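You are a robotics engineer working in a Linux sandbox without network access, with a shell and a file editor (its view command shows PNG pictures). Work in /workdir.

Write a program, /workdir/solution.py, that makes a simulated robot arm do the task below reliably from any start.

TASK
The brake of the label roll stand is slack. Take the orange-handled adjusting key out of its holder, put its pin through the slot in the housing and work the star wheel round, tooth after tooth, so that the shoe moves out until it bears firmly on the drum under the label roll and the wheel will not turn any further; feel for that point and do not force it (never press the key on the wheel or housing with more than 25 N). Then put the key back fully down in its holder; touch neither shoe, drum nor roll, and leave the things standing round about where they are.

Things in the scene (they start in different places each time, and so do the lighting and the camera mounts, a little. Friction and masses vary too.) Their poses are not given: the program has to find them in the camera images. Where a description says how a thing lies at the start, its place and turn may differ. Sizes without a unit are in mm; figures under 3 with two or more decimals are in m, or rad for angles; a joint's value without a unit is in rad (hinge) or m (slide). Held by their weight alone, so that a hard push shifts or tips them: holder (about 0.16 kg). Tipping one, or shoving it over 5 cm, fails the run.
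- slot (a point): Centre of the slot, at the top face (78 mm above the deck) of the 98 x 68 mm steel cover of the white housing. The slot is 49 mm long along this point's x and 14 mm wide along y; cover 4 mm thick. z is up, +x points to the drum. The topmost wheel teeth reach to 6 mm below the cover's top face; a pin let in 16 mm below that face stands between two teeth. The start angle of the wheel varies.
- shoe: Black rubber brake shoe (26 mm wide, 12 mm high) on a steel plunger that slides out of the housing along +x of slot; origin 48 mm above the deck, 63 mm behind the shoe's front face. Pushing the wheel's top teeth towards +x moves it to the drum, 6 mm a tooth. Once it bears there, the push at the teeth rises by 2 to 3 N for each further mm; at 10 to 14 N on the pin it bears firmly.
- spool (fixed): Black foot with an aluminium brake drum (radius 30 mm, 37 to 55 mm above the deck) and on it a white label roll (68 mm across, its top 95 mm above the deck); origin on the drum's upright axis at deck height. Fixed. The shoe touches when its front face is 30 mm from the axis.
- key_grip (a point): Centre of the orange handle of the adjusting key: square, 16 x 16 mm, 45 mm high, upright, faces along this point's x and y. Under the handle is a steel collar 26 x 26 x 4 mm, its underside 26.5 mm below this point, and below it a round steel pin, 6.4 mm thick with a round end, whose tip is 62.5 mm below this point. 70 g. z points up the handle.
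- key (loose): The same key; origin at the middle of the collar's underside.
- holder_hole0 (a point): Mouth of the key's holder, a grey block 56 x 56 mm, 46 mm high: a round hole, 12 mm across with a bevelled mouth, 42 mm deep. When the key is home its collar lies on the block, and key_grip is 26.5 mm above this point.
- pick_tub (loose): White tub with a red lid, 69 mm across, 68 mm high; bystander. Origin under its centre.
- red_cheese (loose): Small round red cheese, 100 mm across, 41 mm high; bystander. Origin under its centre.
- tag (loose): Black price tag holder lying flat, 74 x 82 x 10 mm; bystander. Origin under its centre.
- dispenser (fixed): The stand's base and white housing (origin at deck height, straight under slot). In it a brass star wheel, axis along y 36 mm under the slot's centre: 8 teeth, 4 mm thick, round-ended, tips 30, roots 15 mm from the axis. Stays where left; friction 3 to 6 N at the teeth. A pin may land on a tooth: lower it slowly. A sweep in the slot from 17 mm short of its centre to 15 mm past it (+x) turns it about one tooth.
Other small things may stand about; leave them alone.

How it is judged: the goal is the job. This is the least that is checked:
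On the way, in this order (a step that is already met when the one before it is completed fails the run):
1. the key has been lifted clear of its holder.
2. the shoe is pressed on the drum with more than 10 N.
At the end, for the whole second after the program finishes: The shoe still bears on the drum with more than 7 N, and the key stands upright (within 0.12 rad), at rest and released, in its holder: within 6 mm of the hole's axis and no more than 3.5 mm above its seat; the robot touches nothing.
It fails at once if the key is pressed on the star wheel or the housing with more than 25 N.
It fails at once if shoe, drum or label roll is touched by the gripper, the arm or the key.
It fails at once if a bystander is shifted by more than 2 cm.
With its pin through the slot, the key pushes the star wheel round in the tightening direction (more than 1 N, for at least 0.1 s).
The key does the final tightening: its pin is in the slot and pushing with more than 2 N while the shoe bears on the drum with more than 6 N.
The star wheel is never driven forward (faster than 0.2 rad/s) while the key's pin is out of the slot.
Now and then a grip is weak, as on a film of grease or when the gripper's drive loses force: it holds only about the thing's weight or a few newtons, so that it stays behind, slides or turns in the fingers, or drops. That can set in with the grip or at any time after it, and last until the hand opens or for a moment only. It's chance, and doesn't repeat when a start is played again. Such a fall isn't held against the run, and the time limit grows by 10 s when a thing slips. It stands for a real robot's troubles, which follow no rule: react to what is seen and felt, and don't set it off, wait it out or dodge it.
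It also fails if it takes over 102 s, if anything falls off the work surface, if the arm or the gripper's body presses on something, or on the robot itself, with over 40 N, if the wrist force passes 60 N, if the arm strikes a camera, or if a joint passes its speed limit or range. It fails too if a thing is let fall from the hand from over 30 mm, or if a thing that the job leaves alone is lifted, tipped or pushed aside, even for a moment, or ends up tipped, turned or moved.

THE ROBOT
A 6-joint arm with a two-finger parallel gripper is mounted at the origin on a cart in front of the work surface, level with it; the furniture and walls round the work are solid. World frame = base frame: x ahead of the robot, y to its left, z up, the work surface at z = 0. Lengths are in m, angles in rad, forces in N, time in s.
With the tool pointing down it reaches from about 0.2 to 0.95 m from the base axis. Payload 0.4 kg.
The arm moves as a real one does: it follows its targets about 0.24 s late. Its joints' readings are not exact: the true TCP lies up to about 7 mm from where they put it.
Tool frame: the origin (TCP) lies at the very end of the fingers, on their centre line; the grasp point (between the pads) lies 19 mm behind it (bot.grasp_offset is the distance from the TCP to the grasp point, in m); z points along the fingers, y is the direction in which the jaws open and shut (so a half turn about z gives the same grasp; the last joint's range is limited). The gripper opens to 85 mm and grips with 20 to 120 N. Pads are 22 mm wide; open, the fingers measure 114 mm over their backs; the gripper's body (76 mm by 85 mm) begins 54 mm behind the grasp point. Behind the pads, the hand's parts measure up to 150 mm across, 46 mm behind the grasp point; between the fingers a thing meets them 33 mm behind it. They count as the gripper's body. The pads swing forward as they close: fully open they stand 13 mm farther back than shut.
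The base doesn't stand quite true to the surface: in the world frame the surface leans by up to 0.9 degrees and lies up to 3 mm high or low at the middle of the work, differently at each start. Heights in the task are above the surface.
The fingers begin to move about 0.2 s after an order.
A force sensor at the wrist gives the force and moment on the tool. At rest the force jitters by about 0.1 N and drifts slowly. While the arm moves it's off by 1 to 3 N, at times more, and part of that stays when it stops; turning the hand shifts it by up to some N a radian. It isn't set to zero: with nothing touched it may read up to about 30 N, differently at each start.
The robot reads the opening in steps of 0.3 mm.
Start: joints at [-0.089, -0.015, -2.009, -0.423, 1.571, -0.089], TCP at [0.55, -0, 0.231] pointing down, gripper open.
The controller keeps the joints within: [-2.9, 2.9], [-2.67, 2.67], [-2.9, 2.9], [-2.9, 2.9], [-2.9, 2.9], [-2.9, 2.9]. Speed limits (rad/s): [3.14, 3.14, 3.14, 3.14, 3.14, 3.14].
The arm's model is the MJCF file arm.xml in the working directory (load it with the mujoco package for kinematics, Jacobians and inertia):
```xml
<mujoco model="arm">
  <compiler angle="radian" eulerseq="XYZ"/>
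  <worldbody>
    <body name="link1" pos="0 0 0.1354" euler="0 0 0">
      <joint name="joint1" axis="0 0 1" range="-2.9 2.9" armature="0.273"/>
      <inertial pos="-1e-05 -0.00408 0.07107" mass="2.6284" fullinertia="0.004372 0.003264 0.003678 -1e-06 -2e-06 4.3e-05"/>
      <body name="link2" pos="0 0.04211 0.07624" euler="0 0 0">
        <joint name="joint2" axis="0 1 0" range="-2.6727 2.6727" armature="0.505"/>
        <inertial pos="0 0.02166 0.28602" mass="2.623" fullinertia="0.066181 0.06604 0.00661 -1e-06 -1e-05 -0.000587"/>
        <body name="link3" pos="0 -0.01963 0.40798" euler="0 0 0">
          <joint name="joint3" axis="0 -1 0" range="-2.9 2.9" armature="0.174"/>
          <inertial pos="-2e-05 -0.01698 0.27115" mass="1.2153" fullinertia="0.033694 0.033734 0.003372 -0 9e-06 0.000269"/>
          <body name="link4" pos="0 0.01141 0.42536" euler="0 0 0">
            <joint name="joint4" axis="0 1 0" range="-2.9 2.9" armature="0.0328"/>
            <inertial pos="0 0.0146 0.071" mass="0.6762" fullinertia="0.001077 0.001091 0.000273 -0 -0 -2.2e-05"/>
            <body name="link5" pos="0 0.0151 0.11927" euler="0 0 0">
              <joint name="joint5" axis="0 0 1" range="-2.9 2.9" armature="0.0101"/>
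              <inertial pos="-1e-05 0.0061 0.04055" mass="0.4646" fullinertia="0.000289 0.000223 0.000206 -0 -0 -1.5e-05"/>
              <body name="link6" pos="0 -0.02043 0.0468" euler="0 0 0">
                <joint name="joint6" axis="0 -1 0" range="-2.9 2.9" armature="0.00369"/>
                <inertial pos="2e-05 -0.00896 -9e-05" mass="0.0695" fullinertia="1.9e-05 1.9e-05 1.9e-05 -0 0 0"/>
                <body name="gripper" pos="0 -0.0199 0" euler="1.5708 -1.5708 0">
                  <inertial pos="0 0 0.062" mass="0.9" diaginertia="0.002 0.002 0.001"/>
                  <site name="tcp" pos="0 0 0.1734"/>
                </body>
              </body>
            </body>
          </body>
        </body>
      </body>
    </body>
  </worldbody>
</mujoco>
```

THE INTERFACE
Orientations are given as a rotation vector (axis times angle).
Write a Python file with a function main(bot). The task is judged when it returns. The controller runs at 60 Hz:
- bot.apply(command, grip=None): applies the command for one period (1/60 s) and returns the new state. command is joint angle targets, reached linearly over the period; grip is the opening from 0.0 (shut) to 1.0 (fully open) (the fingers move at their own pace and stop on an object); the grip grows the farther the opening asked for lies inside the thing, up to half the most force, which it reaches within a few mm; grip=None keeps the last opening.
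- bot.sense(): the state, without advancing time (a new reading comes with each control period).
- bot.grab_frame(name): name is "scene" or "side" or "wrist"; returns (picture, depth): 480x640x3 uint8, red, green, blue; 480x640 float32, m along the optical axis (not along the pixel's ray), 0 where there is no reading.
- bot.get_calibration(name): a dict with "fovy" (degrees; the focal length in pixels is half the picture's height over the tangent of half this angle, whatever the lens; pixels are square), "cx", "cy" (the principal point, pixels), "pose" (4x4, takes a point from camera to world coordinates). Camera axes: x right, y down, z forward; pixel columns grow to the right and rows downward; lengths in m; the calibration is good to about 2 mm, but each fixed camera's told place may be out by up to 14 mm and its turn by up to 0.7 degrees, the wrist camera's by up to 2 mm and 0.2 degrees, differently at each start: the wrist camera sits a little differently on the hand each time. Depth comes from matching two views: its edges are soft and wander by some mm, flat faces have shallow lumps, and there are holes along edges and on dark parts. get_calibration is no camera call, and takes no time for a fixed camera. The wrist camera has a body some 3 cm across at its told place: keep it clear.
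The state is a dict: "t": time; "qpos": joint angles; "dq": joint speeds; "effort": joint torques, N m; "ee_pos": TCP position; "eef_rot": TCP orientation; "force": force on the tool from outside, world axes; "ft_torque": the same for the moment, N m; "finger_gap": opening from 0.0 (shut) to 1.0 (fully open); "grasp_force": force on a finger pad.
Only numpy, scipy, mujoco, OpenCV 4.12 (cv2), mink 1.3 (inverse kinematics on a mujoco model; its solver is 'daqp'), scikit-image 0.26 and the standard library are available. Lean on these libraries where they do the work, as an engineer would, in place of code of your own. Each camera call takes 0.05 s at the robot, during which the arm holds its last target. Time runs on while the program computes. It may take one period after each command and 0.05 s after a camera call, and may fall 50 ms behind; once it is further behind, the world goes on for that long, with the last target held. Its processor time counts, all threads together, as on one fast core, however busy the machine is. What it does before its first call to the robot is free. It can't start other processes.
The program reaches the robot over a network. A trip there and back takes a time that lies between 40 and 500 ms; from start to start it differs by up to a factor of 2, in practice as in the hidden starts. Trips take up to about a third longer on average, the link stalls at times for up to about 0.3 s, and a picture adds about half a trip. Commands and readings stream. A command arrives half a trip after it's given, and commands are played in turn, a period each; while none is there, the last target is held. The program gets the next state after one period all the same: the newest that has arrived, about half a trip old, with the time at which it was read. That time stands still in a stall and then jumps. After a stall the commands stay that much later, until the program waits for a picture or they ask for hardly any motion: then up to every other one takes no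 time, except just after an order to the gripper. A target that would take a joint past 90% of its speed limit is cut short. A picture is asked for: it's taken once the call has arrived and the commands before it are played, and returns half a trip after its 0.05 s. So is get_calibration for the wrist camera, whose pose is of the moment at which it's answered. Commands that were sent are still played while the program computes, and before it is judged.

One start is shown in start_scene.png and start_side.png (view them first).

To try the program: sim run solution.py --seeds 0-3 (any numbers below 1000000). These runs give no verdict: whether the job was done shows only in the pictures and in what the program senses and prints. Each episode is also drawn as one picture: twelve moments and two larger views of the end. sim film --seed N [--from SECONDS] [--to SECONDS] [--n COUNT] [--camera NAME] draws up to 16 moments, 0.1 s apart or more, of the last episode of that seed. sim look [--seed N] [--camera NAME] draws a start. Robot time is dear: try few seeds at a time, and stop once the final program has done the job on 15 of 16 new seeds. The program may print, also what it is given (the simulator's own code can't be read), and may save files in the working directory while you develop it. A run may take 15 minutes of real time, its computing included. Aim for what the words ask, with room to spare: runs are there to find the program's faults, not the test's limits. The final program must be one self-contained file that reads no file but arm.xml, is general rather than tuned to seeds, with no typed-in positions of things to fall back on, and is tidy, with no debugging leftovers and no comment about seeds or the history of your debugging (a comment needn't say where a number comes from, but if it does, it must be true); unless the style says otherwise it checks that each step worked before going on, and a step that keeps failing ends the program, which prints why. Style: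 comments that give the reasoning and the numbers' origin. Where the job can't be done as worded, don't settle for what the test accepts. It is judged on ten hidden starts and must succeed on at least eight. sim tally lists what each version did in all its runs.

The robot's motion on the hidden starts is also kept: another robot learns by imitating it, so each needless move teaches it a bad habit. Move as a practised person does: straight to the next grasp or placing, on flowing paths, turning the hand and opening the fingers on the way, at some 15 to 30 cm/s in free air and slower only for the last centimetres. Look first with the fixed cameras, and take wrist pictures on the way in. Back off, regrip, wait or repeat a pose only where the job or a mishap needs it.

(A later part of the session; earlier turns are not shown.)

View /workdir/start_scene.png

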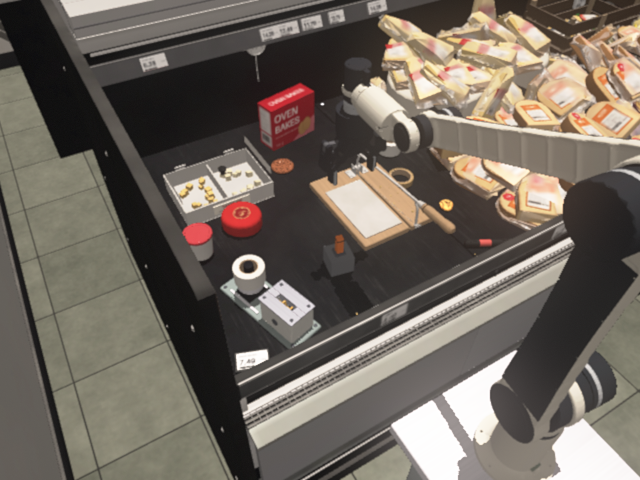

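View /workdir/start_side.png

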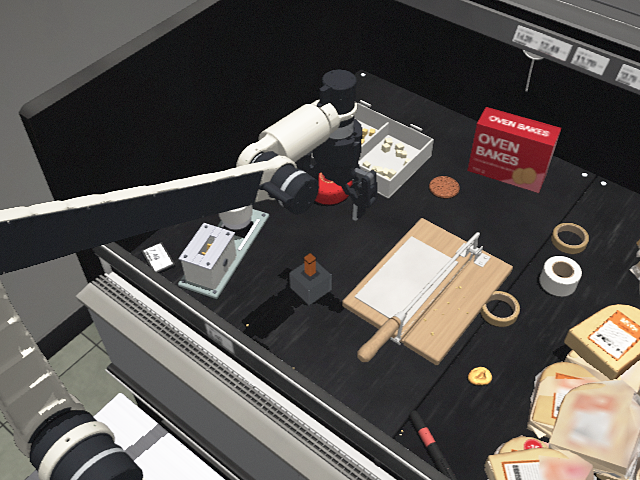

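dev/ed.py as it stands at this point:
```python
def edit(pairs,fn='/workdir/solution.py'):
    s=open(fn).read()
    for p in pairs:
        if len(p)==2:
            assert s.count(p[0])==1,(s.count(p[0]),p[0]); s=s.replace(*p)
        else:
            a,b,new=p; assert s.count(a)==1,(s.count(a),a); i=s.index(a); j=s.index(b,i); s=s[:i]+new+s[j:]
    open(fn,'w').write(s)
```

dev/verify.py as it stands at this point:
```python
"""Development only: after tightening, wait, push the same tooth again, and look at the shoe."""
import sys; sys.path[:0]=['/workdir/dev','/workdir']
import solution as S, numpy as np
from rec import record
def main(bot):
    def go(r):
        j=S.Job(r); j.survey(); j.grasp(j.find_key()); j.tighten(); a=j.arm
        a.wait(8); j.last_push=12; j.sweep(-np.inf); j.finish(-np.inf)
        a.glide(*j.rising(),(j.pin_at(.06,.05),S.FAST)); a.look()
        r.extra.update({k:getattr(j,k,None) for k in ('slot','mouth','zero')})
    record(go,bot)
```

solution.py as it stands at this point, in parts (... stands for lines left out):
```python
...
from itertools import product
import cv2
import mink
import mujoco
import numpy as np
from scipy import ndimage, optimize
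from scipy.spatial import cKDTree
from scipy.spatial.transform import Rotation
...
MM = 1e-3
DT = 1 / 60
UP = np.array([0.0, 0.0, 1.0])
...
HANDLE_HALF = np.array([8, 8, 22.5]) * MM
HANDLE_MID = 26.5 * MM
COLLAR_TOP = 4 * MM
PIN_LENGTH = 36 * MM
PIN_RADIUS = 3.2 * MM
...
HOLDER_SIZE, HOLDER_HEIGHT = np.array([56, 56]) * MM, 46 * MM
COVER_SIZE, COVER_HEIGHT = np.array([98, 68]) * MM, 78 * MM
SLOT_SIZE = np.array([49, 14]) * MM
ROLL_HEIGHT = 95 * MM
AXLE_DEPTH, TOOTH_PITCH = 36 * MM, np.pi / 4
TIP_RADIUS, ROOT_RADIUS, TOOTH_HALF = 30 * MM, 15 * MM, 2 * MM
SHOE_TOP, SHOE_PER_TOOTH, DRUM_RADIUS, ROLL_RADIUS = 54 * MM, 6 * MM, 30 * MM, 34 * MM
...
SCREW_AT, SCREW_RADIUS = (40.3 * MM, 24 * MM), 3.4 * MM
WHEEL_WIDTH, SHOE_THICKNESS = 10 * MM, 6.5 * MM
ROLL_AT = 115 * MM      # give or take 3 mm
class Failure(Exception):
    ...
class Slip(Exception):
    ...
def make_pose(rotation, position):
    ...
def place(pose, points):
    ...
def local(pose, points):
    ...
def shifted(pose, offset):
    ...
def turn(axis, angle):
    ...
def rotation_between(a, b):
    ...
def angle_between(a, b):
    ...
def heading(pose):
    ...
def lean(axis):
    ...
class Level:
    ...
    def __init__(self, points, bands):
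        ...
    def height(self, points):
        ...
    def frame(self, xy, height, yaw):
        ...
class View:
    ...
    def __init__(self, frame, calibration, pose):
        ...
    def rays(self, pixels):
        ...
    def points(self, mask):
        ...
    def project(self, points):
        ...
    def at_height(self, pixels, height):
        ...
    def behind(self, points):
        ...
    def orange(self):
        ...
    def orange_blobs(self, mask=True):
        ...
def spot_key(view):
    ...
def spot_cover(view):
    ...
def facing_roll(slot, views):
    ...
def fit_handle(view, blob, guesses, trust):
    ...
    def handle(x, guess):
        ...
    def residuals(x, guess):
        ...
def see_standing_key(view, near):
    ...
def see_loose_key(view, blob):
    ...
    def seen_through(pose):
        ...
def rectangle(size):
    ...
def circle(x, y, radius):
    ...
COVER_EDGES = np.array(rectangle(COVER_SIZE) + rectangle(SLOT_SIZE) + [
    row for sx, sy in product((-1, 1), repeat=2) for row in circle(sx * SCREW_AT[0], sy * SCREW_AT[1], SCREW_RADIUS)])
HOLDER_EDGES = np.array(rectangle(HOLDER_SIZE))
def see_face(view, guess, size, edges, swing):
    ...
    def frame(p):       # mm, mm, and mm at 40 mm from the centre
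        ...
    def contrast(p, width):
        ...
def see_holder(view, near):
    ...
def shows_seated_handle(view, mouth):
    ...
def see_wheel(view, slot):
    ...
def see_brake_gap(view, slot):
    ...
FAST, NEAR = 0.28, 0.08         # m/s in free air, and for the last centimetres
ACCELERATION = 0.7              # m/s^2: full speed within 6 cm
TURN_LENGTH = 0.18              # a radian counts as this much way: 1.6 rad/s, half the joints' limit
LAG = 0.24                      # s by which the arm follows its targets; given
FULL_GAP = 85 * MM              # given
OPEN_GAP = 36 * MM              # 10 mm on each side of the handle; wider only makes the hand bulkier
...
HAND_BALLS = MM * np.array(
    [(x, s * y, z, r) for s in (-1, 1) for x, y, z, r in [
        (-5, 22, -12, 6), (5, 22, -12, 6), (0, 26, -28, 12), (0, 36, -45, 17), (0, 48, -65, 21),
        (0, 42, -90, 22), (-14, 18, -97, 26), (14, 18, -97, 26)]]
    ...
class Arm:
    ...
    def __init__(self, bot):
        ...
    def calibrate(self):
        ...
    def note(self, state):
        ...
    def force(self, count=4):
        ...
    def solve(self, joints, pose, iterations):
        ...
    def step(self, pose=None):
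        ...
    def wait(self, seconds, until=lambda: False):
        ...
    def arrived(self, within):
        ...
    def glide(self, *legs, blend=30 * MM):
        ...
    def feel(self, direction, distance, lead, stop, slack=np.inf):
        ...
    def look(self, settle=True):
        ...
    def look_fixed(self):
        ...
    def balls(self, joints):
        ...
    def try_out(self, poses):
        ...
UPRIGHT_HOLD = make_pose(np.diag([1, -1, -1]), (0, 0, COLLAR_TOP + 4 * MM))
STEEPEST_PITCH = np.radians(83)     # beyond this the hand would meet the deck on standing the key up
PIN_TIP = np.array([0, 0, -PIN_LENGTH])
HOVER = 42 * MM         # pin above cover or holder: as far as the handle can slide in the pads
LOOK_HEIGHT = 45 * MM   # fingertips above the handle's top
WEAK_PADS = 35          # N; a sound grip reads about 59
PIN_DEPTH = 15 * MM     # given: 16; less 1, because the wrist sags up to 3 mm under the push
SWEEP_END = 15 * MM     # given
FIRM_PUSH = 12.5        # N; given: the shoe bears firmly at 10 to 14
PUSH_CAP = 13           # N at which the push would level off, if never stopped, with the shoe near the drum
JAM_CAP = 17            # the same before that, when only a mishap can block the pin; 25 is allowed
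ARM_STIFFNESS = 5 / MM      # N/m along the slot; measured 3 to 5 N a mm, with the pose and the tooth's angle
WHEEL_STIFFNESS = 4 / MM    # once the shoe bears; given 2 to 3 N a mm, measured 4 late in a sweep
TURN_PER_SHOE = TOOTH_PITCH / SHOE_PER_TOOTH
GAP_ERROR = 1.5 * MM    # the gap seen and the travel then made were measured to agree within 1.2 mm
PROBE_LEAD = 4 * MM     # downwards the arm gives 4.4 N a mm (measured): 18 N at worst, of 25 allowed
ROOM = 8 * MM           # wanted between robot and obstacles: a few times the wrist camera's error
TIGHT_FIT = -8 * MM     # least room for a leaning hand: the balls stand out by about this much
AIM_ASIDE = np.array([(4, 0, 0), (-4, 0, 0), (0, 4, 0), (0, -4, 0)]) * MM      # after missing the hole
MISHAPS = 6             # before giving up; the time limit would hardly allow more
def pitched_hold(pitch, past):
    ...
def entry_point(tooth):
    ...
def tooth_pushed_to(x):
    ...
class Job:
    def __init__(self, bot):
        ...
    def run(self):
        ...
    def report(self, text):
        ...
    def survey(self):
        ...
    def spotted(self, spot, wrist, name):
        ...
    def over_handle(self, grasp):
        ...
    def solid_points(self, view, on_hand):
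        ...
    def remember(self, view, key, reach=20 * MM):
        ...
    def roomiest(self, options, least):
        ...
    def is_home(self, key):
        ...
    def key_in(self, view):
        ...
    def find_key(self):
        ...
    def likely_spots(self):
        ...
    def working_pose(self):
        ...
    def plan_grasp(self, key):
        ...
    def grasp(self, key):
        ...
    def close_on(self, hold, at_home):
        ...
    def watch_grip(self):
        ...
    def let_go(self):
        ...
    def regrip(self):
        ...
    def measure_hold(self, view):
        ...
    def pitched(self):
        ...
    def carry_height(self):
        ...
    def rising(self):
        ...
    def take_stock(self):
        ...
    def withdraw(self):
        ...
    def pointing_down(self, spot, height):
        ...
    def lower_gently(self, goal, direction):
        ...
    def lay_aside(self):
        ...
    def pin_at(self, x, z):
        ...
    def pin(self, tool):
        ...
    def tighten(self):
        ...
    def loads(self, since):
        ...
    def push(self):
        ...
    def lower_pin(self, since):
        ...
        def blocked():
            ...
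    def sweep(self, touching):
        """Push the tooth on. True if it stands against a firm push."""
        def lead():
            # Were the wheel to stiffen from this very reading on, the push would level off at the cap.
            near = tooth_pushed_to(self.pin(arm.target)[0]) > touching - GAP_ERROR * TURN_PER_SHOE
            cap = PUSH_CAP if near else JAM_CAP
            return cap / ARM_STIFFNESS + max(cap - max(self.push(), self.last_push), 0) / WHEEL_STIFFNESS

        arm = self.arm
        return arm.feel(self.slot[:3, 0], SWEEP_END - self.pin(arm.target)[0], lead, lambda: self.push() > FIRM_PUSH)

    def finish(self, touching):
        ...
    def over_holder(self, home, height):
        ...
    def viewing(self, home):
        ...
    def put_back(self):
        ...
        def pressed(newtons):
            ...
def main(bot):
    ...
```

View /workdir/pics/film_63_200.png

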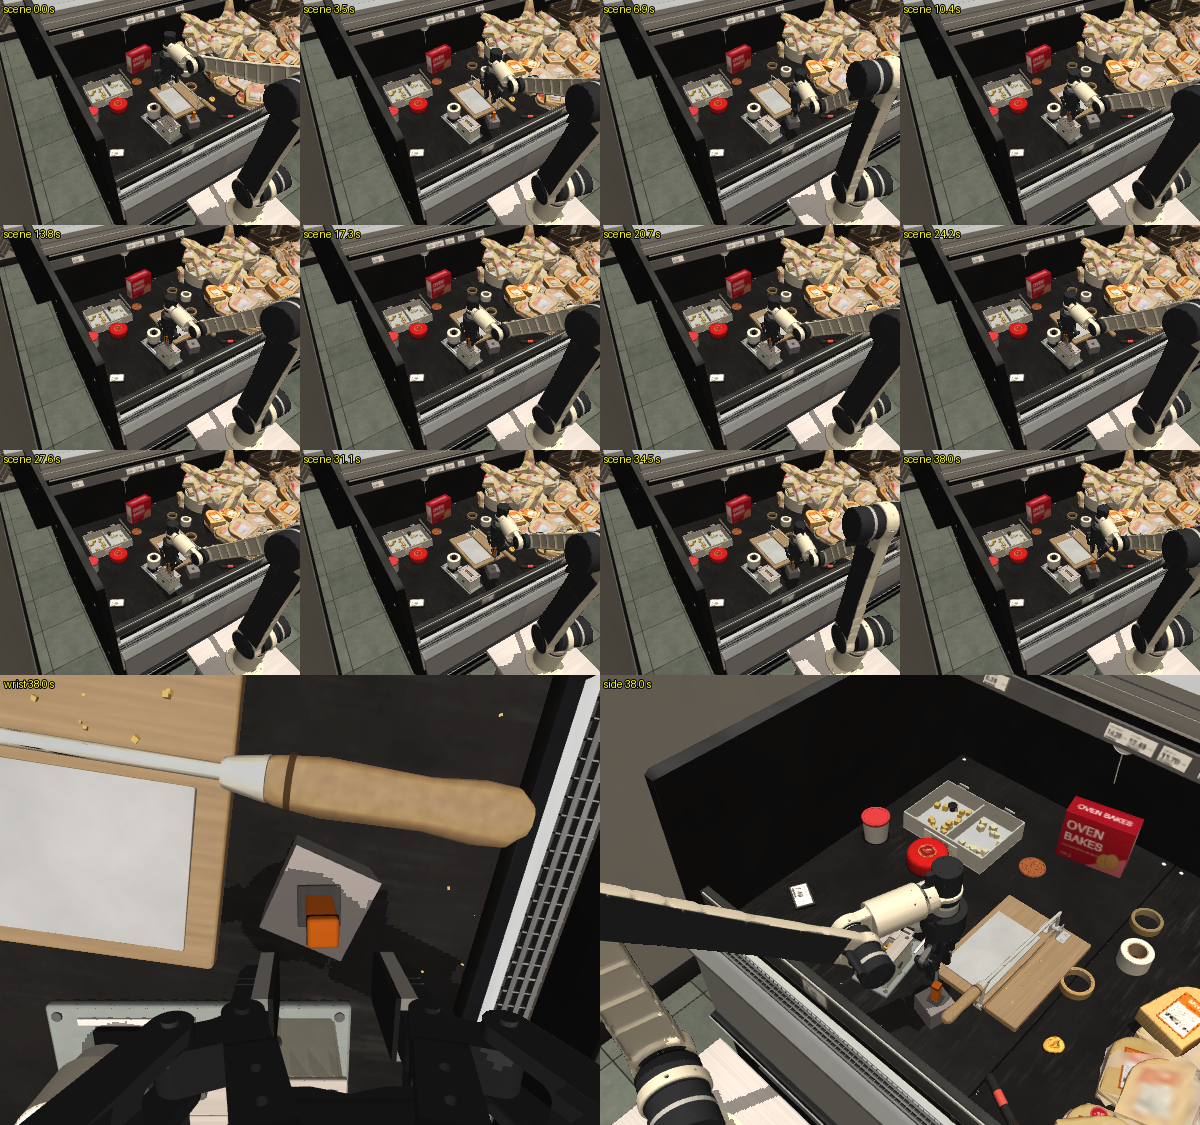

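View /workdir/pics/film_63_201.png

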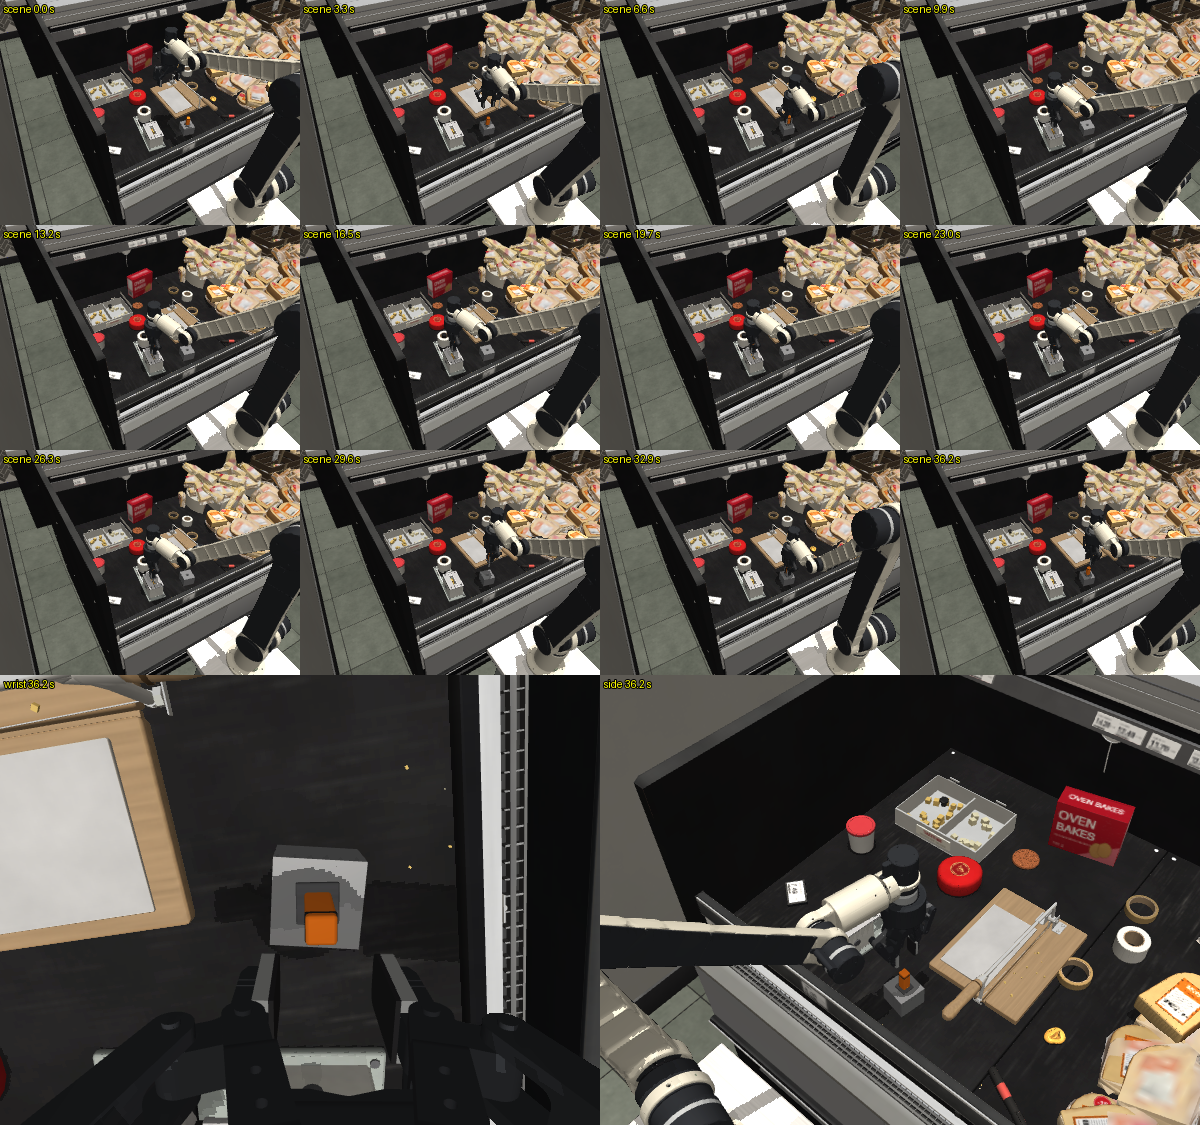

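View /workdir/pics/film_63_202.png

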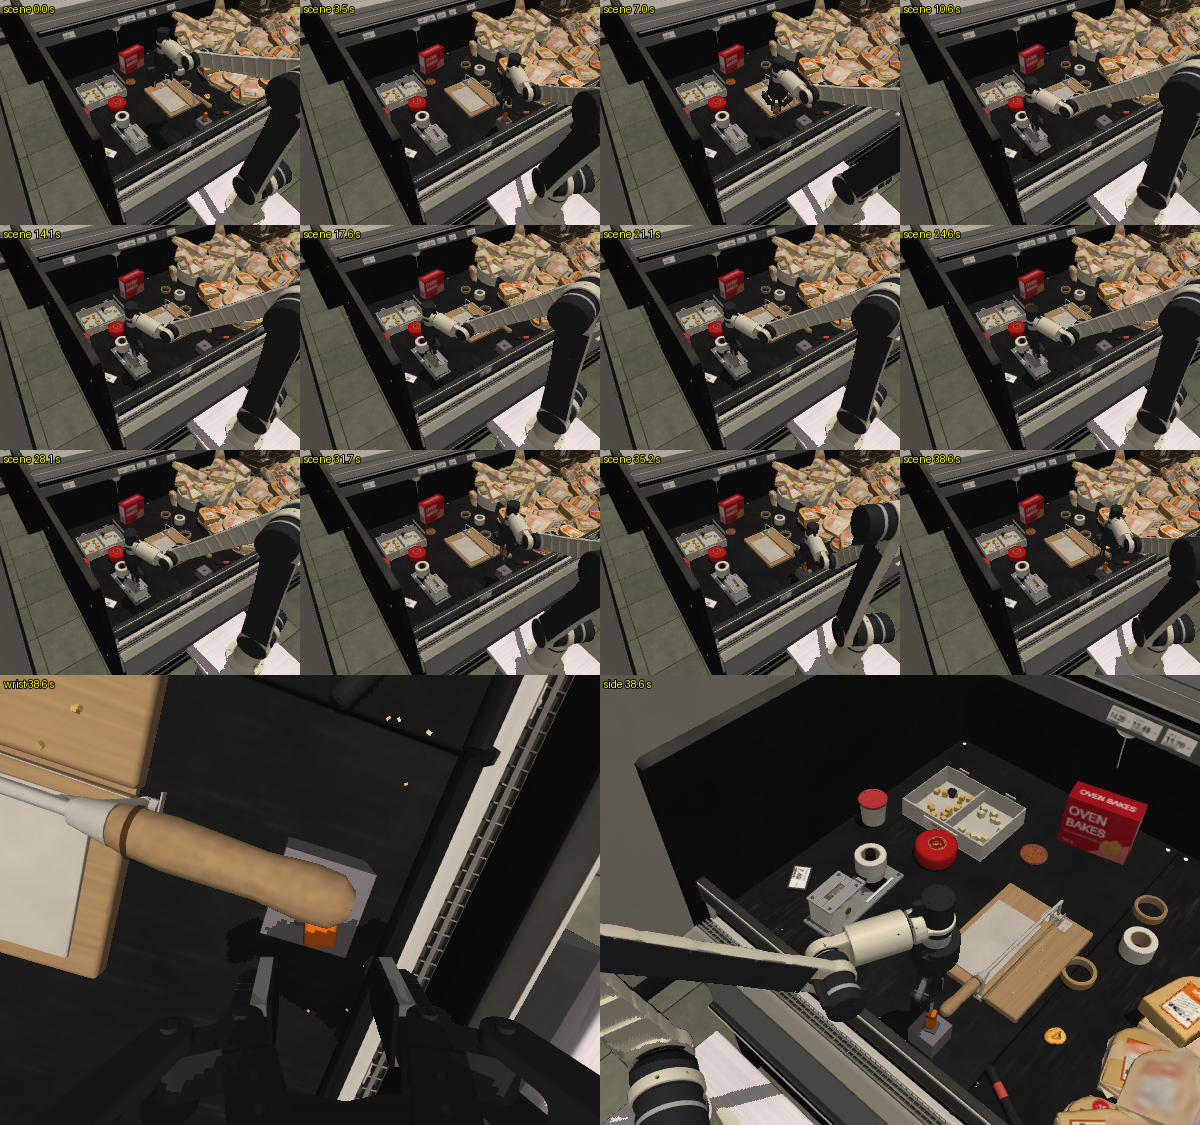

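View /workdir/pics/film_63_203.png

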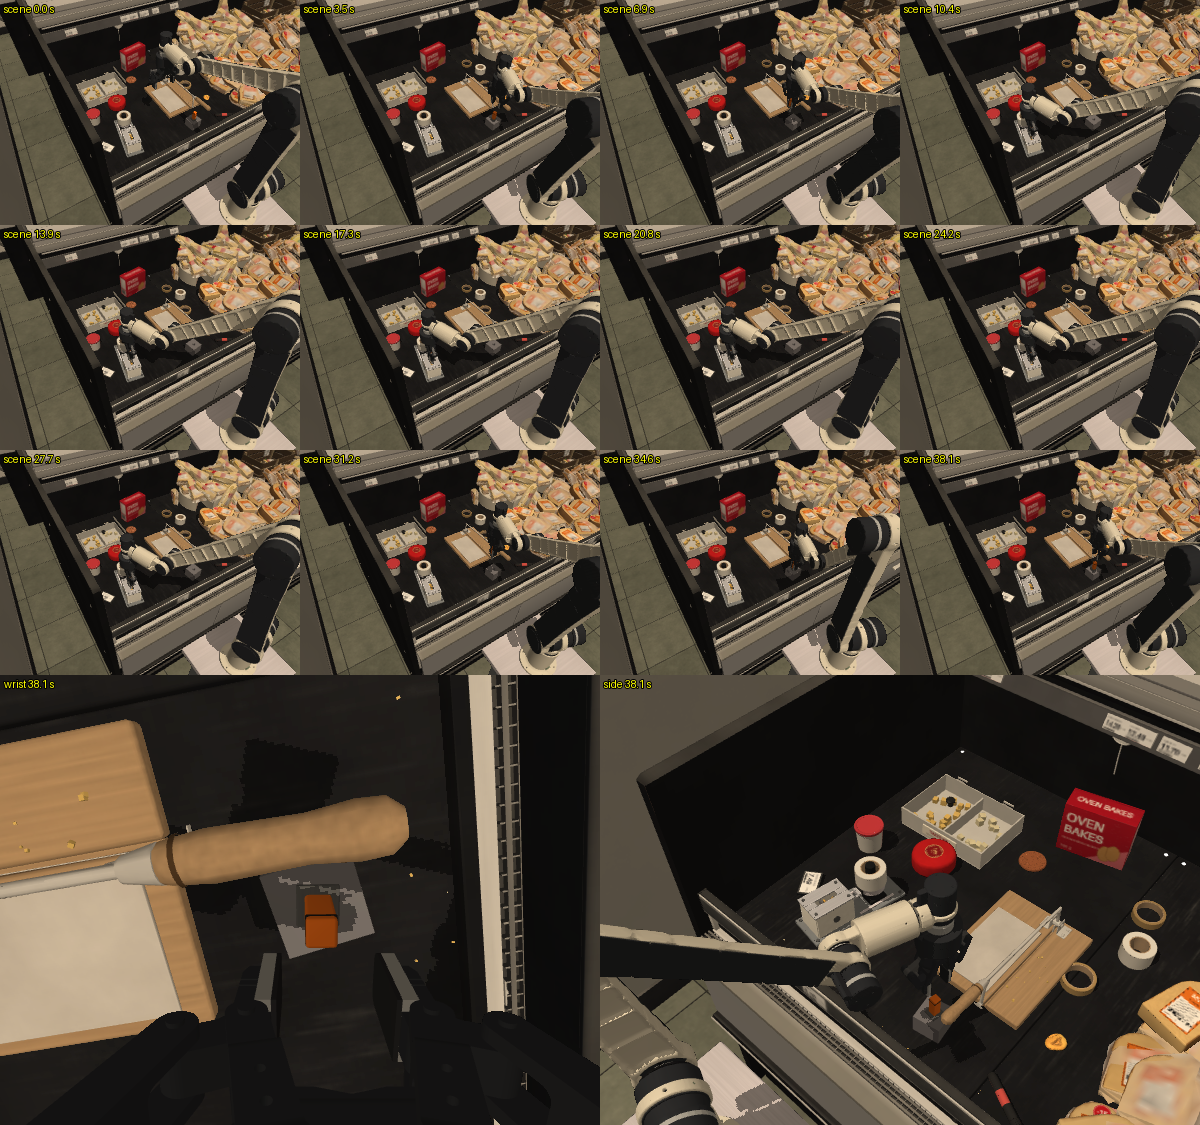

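```bash
cd /workdir && sim run solution.py --seeds 204-209
```

```text
seed 204: ran (29.54 s, 0.41 s of it while the program computed)
  peaks (forces smoothed over 0.04 s; joint_speed as a share of its limit): {'wrist_N': 13.52, 'joint_speed': 0.48}
  printed:
      6.1 s  key gripped
      8.5 s  the shoe is 10 mm from the drum
     14.4 s  one tooth on, at 4.4 N
     20.9 s  the shoe bears firmly, with 12.6 N on the pin
     26.6 s  key let go in its holder
     28.1 s  done: the shoe bears firmly and the key is home
seed 205: ran (40.78 s, 0.42 s of it while the program computed)
  peaks (forces smoothed over 0.04 s; joint_speed as a share of its limit): {'wrist_N': 12.65, 'joint_speed': 0.45}
  printed:
      5.3 s  key gripped
      8.1 s  the shoe is 15 mm from the drum
     13.1 s  one tooth on, at 4.1 N
     18.1 s  one tooth on, at 3.7 N
     23.5 s  one tooth on, at 4.0 N
     31.5 s  the shoe bears firmly, with 12.6 N on the pin
     37.7 s  key let go in its holder
     39.3 s  done: the shoe bears firmly and the key is home
seed 206: ran (38.74 s, 0.43 s of it while the program computed)
  peaks (forces smoothed over 0.04 s; joint_speed as a share of its limit): {'wrist_N': 14.88, 'joint_speed': 0.23}
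  printed:
      5.9 s  key gripped
      8.8 s  the shoe is 16 mm from the drum
     13.6 s  one tooth on, at 4.3 N
     18.4 s  one tooth on, at 4.0 N
     23.2 s  one tooth on, at 4.2 N
     29.2 s  the shoe bears firmly, with 12.6 N on the pin
     35.7 s  key let go in its holder
     37.3 s  done: the shoe bears firmly and the key is home
seed 207: ran (35.58 s, 0.42 s of it while the program computed)
  peaks (forces smoothed over 0.04 s; joint_speed as a share of its limit): {'wrist_N': 15.88, 'joint_speed': 0.5}
  printed:
      5.5 s  key gripped
      8.4 s  the shoe is 16 mm from the drum
     15.2 s  one tooth on, at 4.1 N
     20.3 s  one tooth on, at 4.1 N
     26.1 s  the shoe bears firmly, with 12.7 N on the pin
     32.4 s  key let go in its holder
     34.1 s  done: the shoe bears firmly and the key is home
seed 208: ran (41.77 s, 0.59 s of it while the program computed)
  peaks (forces smoothed over 0.04 s; joint_speed as a share of its limit): {'wrist_N': 14.84, 'joint_speed': 0.43}
  printed:
      5.9 s  key gripped
      9.1 s  the shoe is 17 mm from the drum
     14.9 s  one tooth on, at 3.9 N
     20.1 s  one tooth on, at 4.1 N
     25.4 s  one tooth on, at 3.9 N
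     31.7 s  the shoe bears firmly, with 12.7 N on the pin
     38.4 s  key let go in its holder
     40.2 s  done: the shoe bears firmly and the key is home
seed 209: ran (48.06 s, 0.32 s of it while the program computed)
  peaks (forces smoothed over 0.04 s; joint_speed as a share of its limit): {'wrist_N': 12.66, 'joint_speed': 0.5}
  printed:
      6.2 s  key gripped
      8.6 s  the shoe is 14 mm from the drum
     14.8 s  one tooth on, at 4.0 N
     20.3 s  one tooth on, at 4.4 N
     27.4 s  one tooth on, at 12.3 N
     38.7 s  the shoe bears firmly, with 12.5 N on the pin
     44.9 s  key let go in its holder
     46.6 s  done: the shoe bears firmly and the key is home
seed 204 drawn, picture: /workdir/pics/film_69_204.png
seed 205 drawn, picture: /workdir/pics/film_69_205.png
seed 206 drawn, picture: /workdir/pics/film_69_206.png
seed 207 drawn, picture: /workdir/pics/film_69_207.png
seed 208 drawn, picture: /workdir/pics/film_69_208.png
seed 209 drawn, picture: /workdir/pics/film_69_209.png
6 run
```

```bash
cd /workdir && cat > dev/ends.py <<'EOF'
import sys,cv2,numpy as np,glob
rows=[]
for s in sys.argv[1:]:
    f=sorted(glob.glob(f'pics/film_*_{s}.png'),key=lambda n:int(n.split('_')[1]))[-1]
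    im=cv2.imread(f); a=np.hstack([cv2.resize(im[:225,:300],(400,300)),cv2.resize(im[450:675,900:],(400,300)),cv2.resize(im[675:],(800,300),interpolation=cv2.INTER_AREA)])
    cv2.putText(a,s,(5,290),0,0.9,(0,255,0),2); rows.append(a)
cv2.imwrite('pics/ends.png',np.vstack(rows))
EOF
python dev/ends.py 204 205 206 207 208 209
```

View /workdir/pics/ends.png

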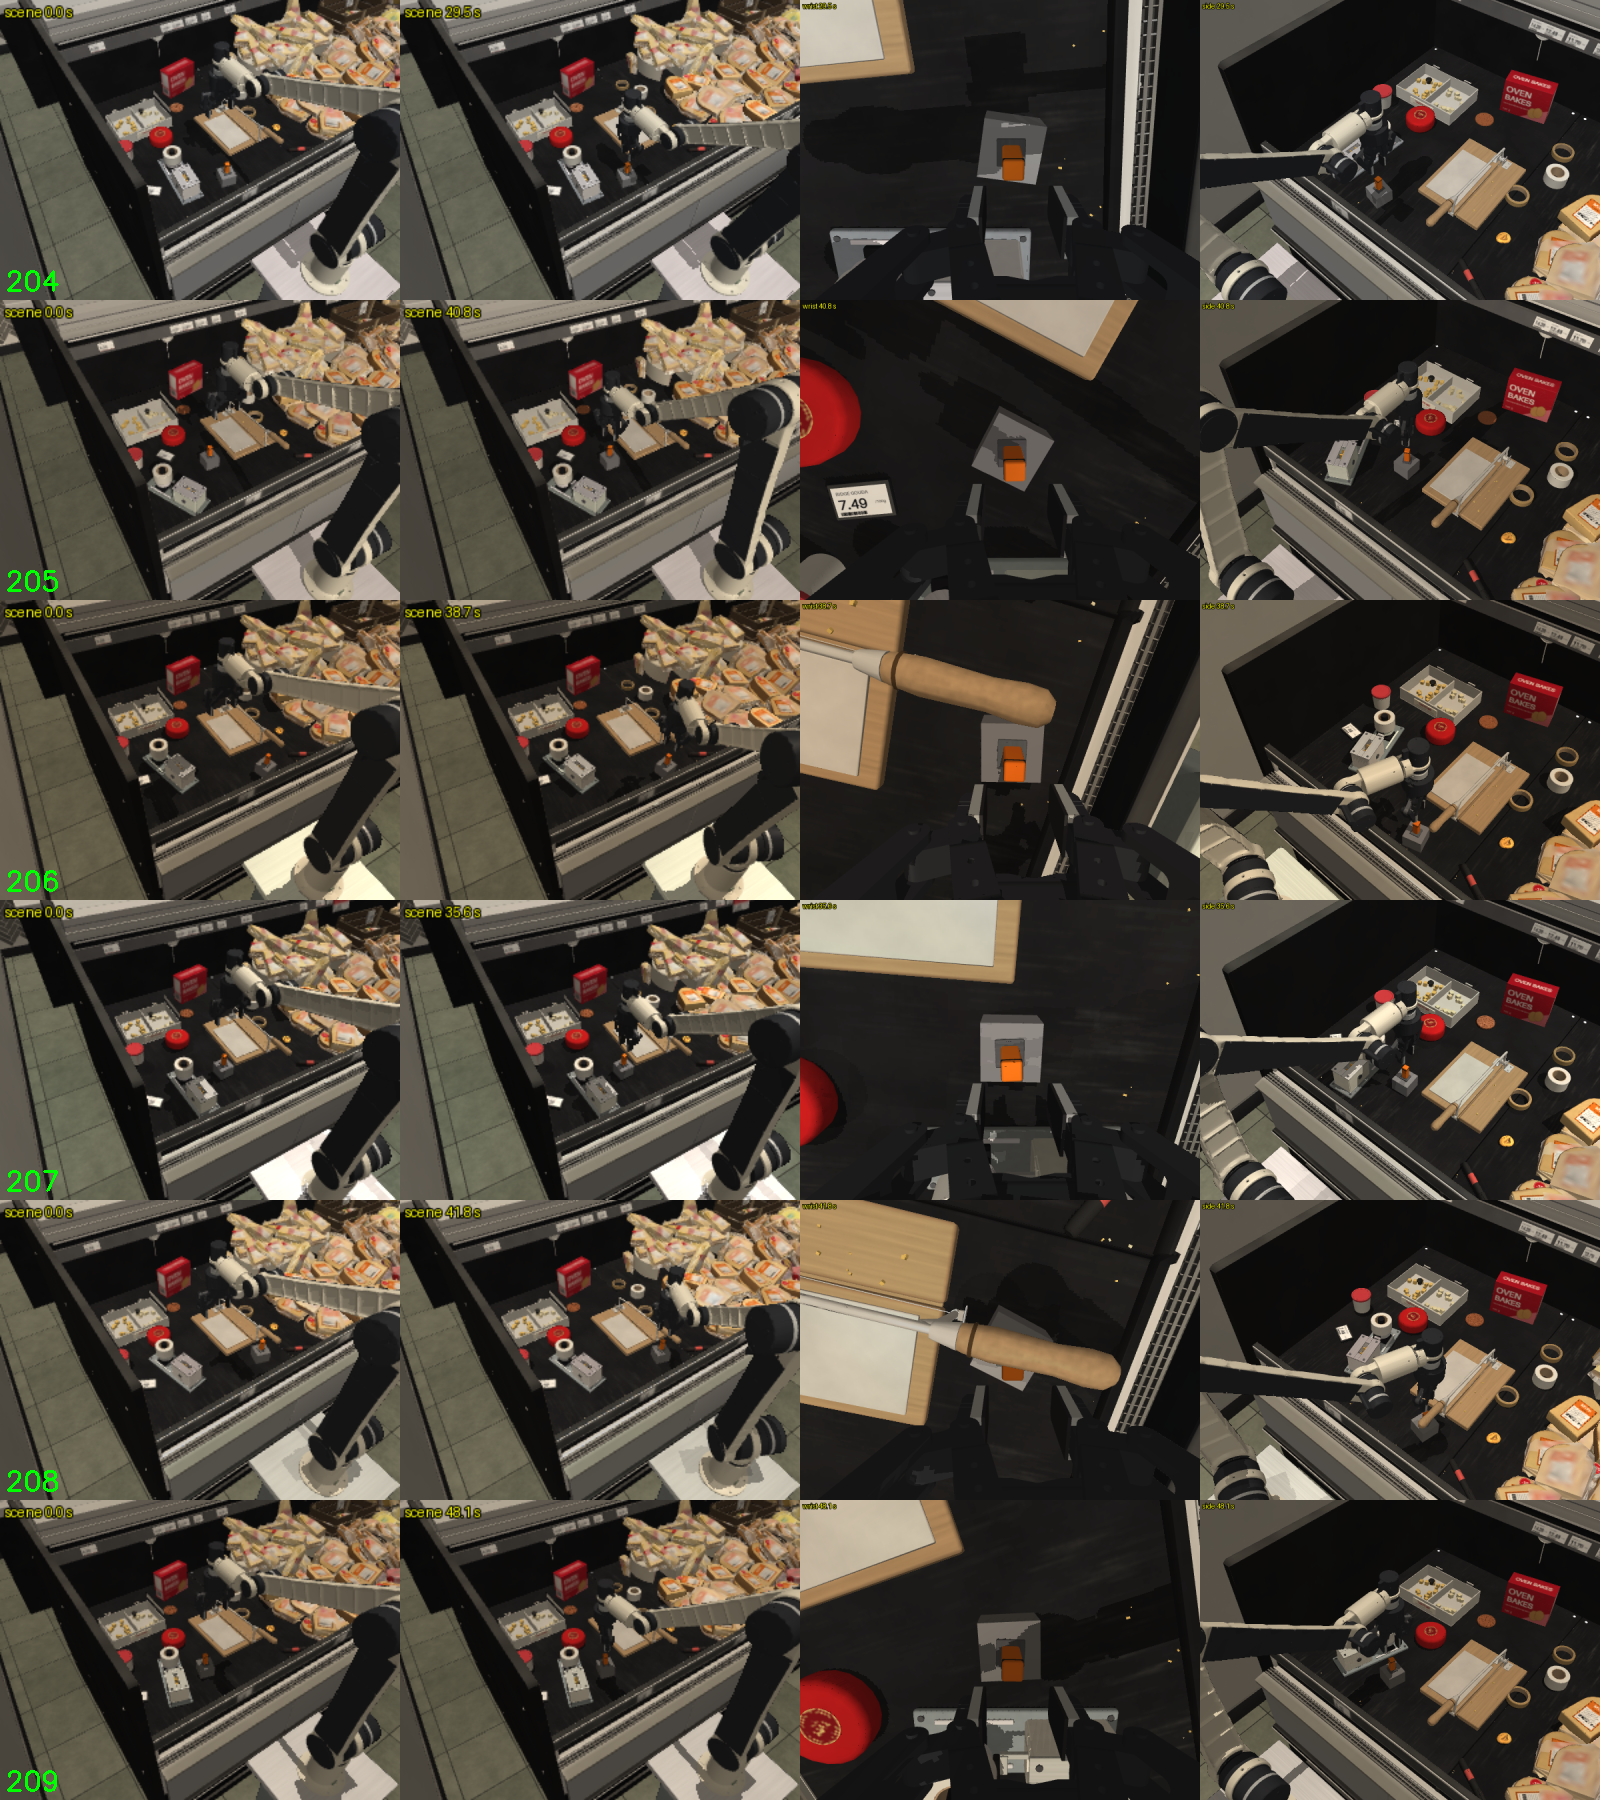

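```bash
cd /workdir && cat > dev/e_final2.py <<'EOF'
import sys; sys.path.insert(0,'/workdir/dev')
from ed import edit
edit([
("""PUSH_CAP = 13 ""","""FIRM_AT_END = 11.2      # N; the same torque at a sweep's end, where the lever is 27 mm instead of 24
PUSH_CAP = 13 """),
("""        return arm.feel(self.slot[:3, 0], SWEEP_END - self.pin(arm.target)[0], lead, lambda: self.push() > FIRM_PUSH)
""","""        stopped = arm.feel(self.slot[:3, 0], SWEEP_END - self.pin(arm.target)[0], lead, lambda: self.push() > FIRM_PUSH)
        return stopped or self.push() > FIRM_AT_END
"""),
])
EOF
python dev/e_final2.py && awk 'length>120{print FILENAME": "FNR}' solution.py; md5sum solution.py; sim run solution.py --seeds 209-214
```

```text
ec6b02ee5c52d0b60eff12ff80c94b08  solution.py
seed 209: ran (39.22 s, 0.36 s of it while the program computed)
  peaks (forces smoothed over 0.04 s; joint_speed as a share of its limit): {'wrist_N': 12.74, 'joint_speed': 0.5}
  printed:
      6.2 s  key gripped
      6.2 s  mishap: the grip has fallen to 0 N
      8.0 s  key gripped
     10.4 s  the shoe is 15 mm from the drum
     16.5 s  one tooth on, at 3.9 N
     21.9 s  one tooth on, at 3.6 N
     30.0 s  the shoe bears firmly, with 12.5 N on the pin
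     36.1 s  key let go in its holder
     37.8 s  done: the shoe bears firmly and the key is home
seed 210: ran (35.45 s, 0.85 s of it while the program computed)
  peaks (forces smoothed over 0.04 s; joint_speed as a share of its limit): {'wrist_N': 14.79, 'joint_speed': 0.5}
  printed:
      8.9 s  key gripped
     12.1 s  the shoe is 10 mm from the drum
     18.9 s  one tooth on, at 4.3 N
     25.8 s  the shoe bears firmly, with 12.6 N on the pin
     32.5 s  key let go in its holder
     34.0 s  done: the shoe bears firmly and the key is home
seed 211: ran (39.08 s, 0.45 s of it while the program computed)
  peaks (forces smoothed over 0.04 s; joint_speed as a share of its limit): {'wrist_N': 12.24, 'joint_speed': 0.43}
  printed:
      5.0 s  key gripped
      7.7 s  the shoe is 17 mm from the drum
     12.9 s  one tooth on, at 4.0 N
     17.5 s  one tooth on, at 4.2 N
     22.4 s  one tooth on, at 4.3 N
     30.4 s  the shoe bears firmly, with 12.5 N on the pin
     36.1 s  key let go in its holder
     37.7 s  done: the shoe bears firmly and the key is home
seed 212: ran (36.71 s, 0.58 s of it while the program computed)
  peaks (forces smoothed over 0.04 s; joint_speed as a share of its limit): {'wrist_N': 13.06, 'joint_speed': 0.43}
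  printed:
      5.9 s  key gripped
      9.2 s  the shoe is 15 mm from the drum
     14.4 s  one tooth on, at 4.4 N
     19.6 s  one tooth on, at 4.6 N
     26.6 s  the shoe bears firmly, with 12.6 N on the pin
     33.6 s  key let go in its holder
     35.3 s  done: the shoe bears firmly and the key is home
seed 213: ran (36.63 s, 0.55 s of it while the program computed)
  peaks (forces smoothed over 0.04 s; joint_speed as a share of its limit): {'wrist_N': 12.82, 'joint_speed': 0.46}
  printed:
      5.0 s  key gripped
      7.6 s  the shoe is 16 mm from the drum
     11.9 s  one tooth on, at 3.7 N
     16.0 s  one tooth on, at 4.4 N
     20.4 s  one tooth on, at 3.7 N
     28.3 s  the shoe bears firmly, with 12.5 N on the pin
     33.8 s  key let go in its holder
     35.2 s  done: the shoe bears firmly and the key is home
seed 214: ran (39.05 s, 0.96 s of it while the program computed)
  peaks (forces smoothed over 0.04 s; joint_speed as a share of its limit): {'wrist_N': 12.6, 'joint_speed': 0.28}
  printed:
      5.9 s  key gripped
      8.6 s  the shoe is 15 mm from the drum
     13.1 s  one tooth on, at 4.7 N
     17.8 s  one tooth on, at 4.3 N
     22.6 s  one tooth on, at 4.3 N
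     29.9 s  the shoe bears firmly, with 12.5 N on the pin
     35.9 s  key let go in its holder
     37.5 s  done: the shoe bears firmly and the key is home
seed 209 drawn, picture: /workdir/pics/film_75_209.png
seed 210 drawn, picture: /workdir/pics/film_75_210.png
seed 211 drawn, picture: /workdir/pics/film_75_211.png
seed 212 drawn, picture: /workdir/pics/film_75_212.png
seed 213 drawn, picture: /workdir/pics/film_75_213.png
seed 214 drawn, picture: /workdir/pics/film_75_214.png
6 run
```

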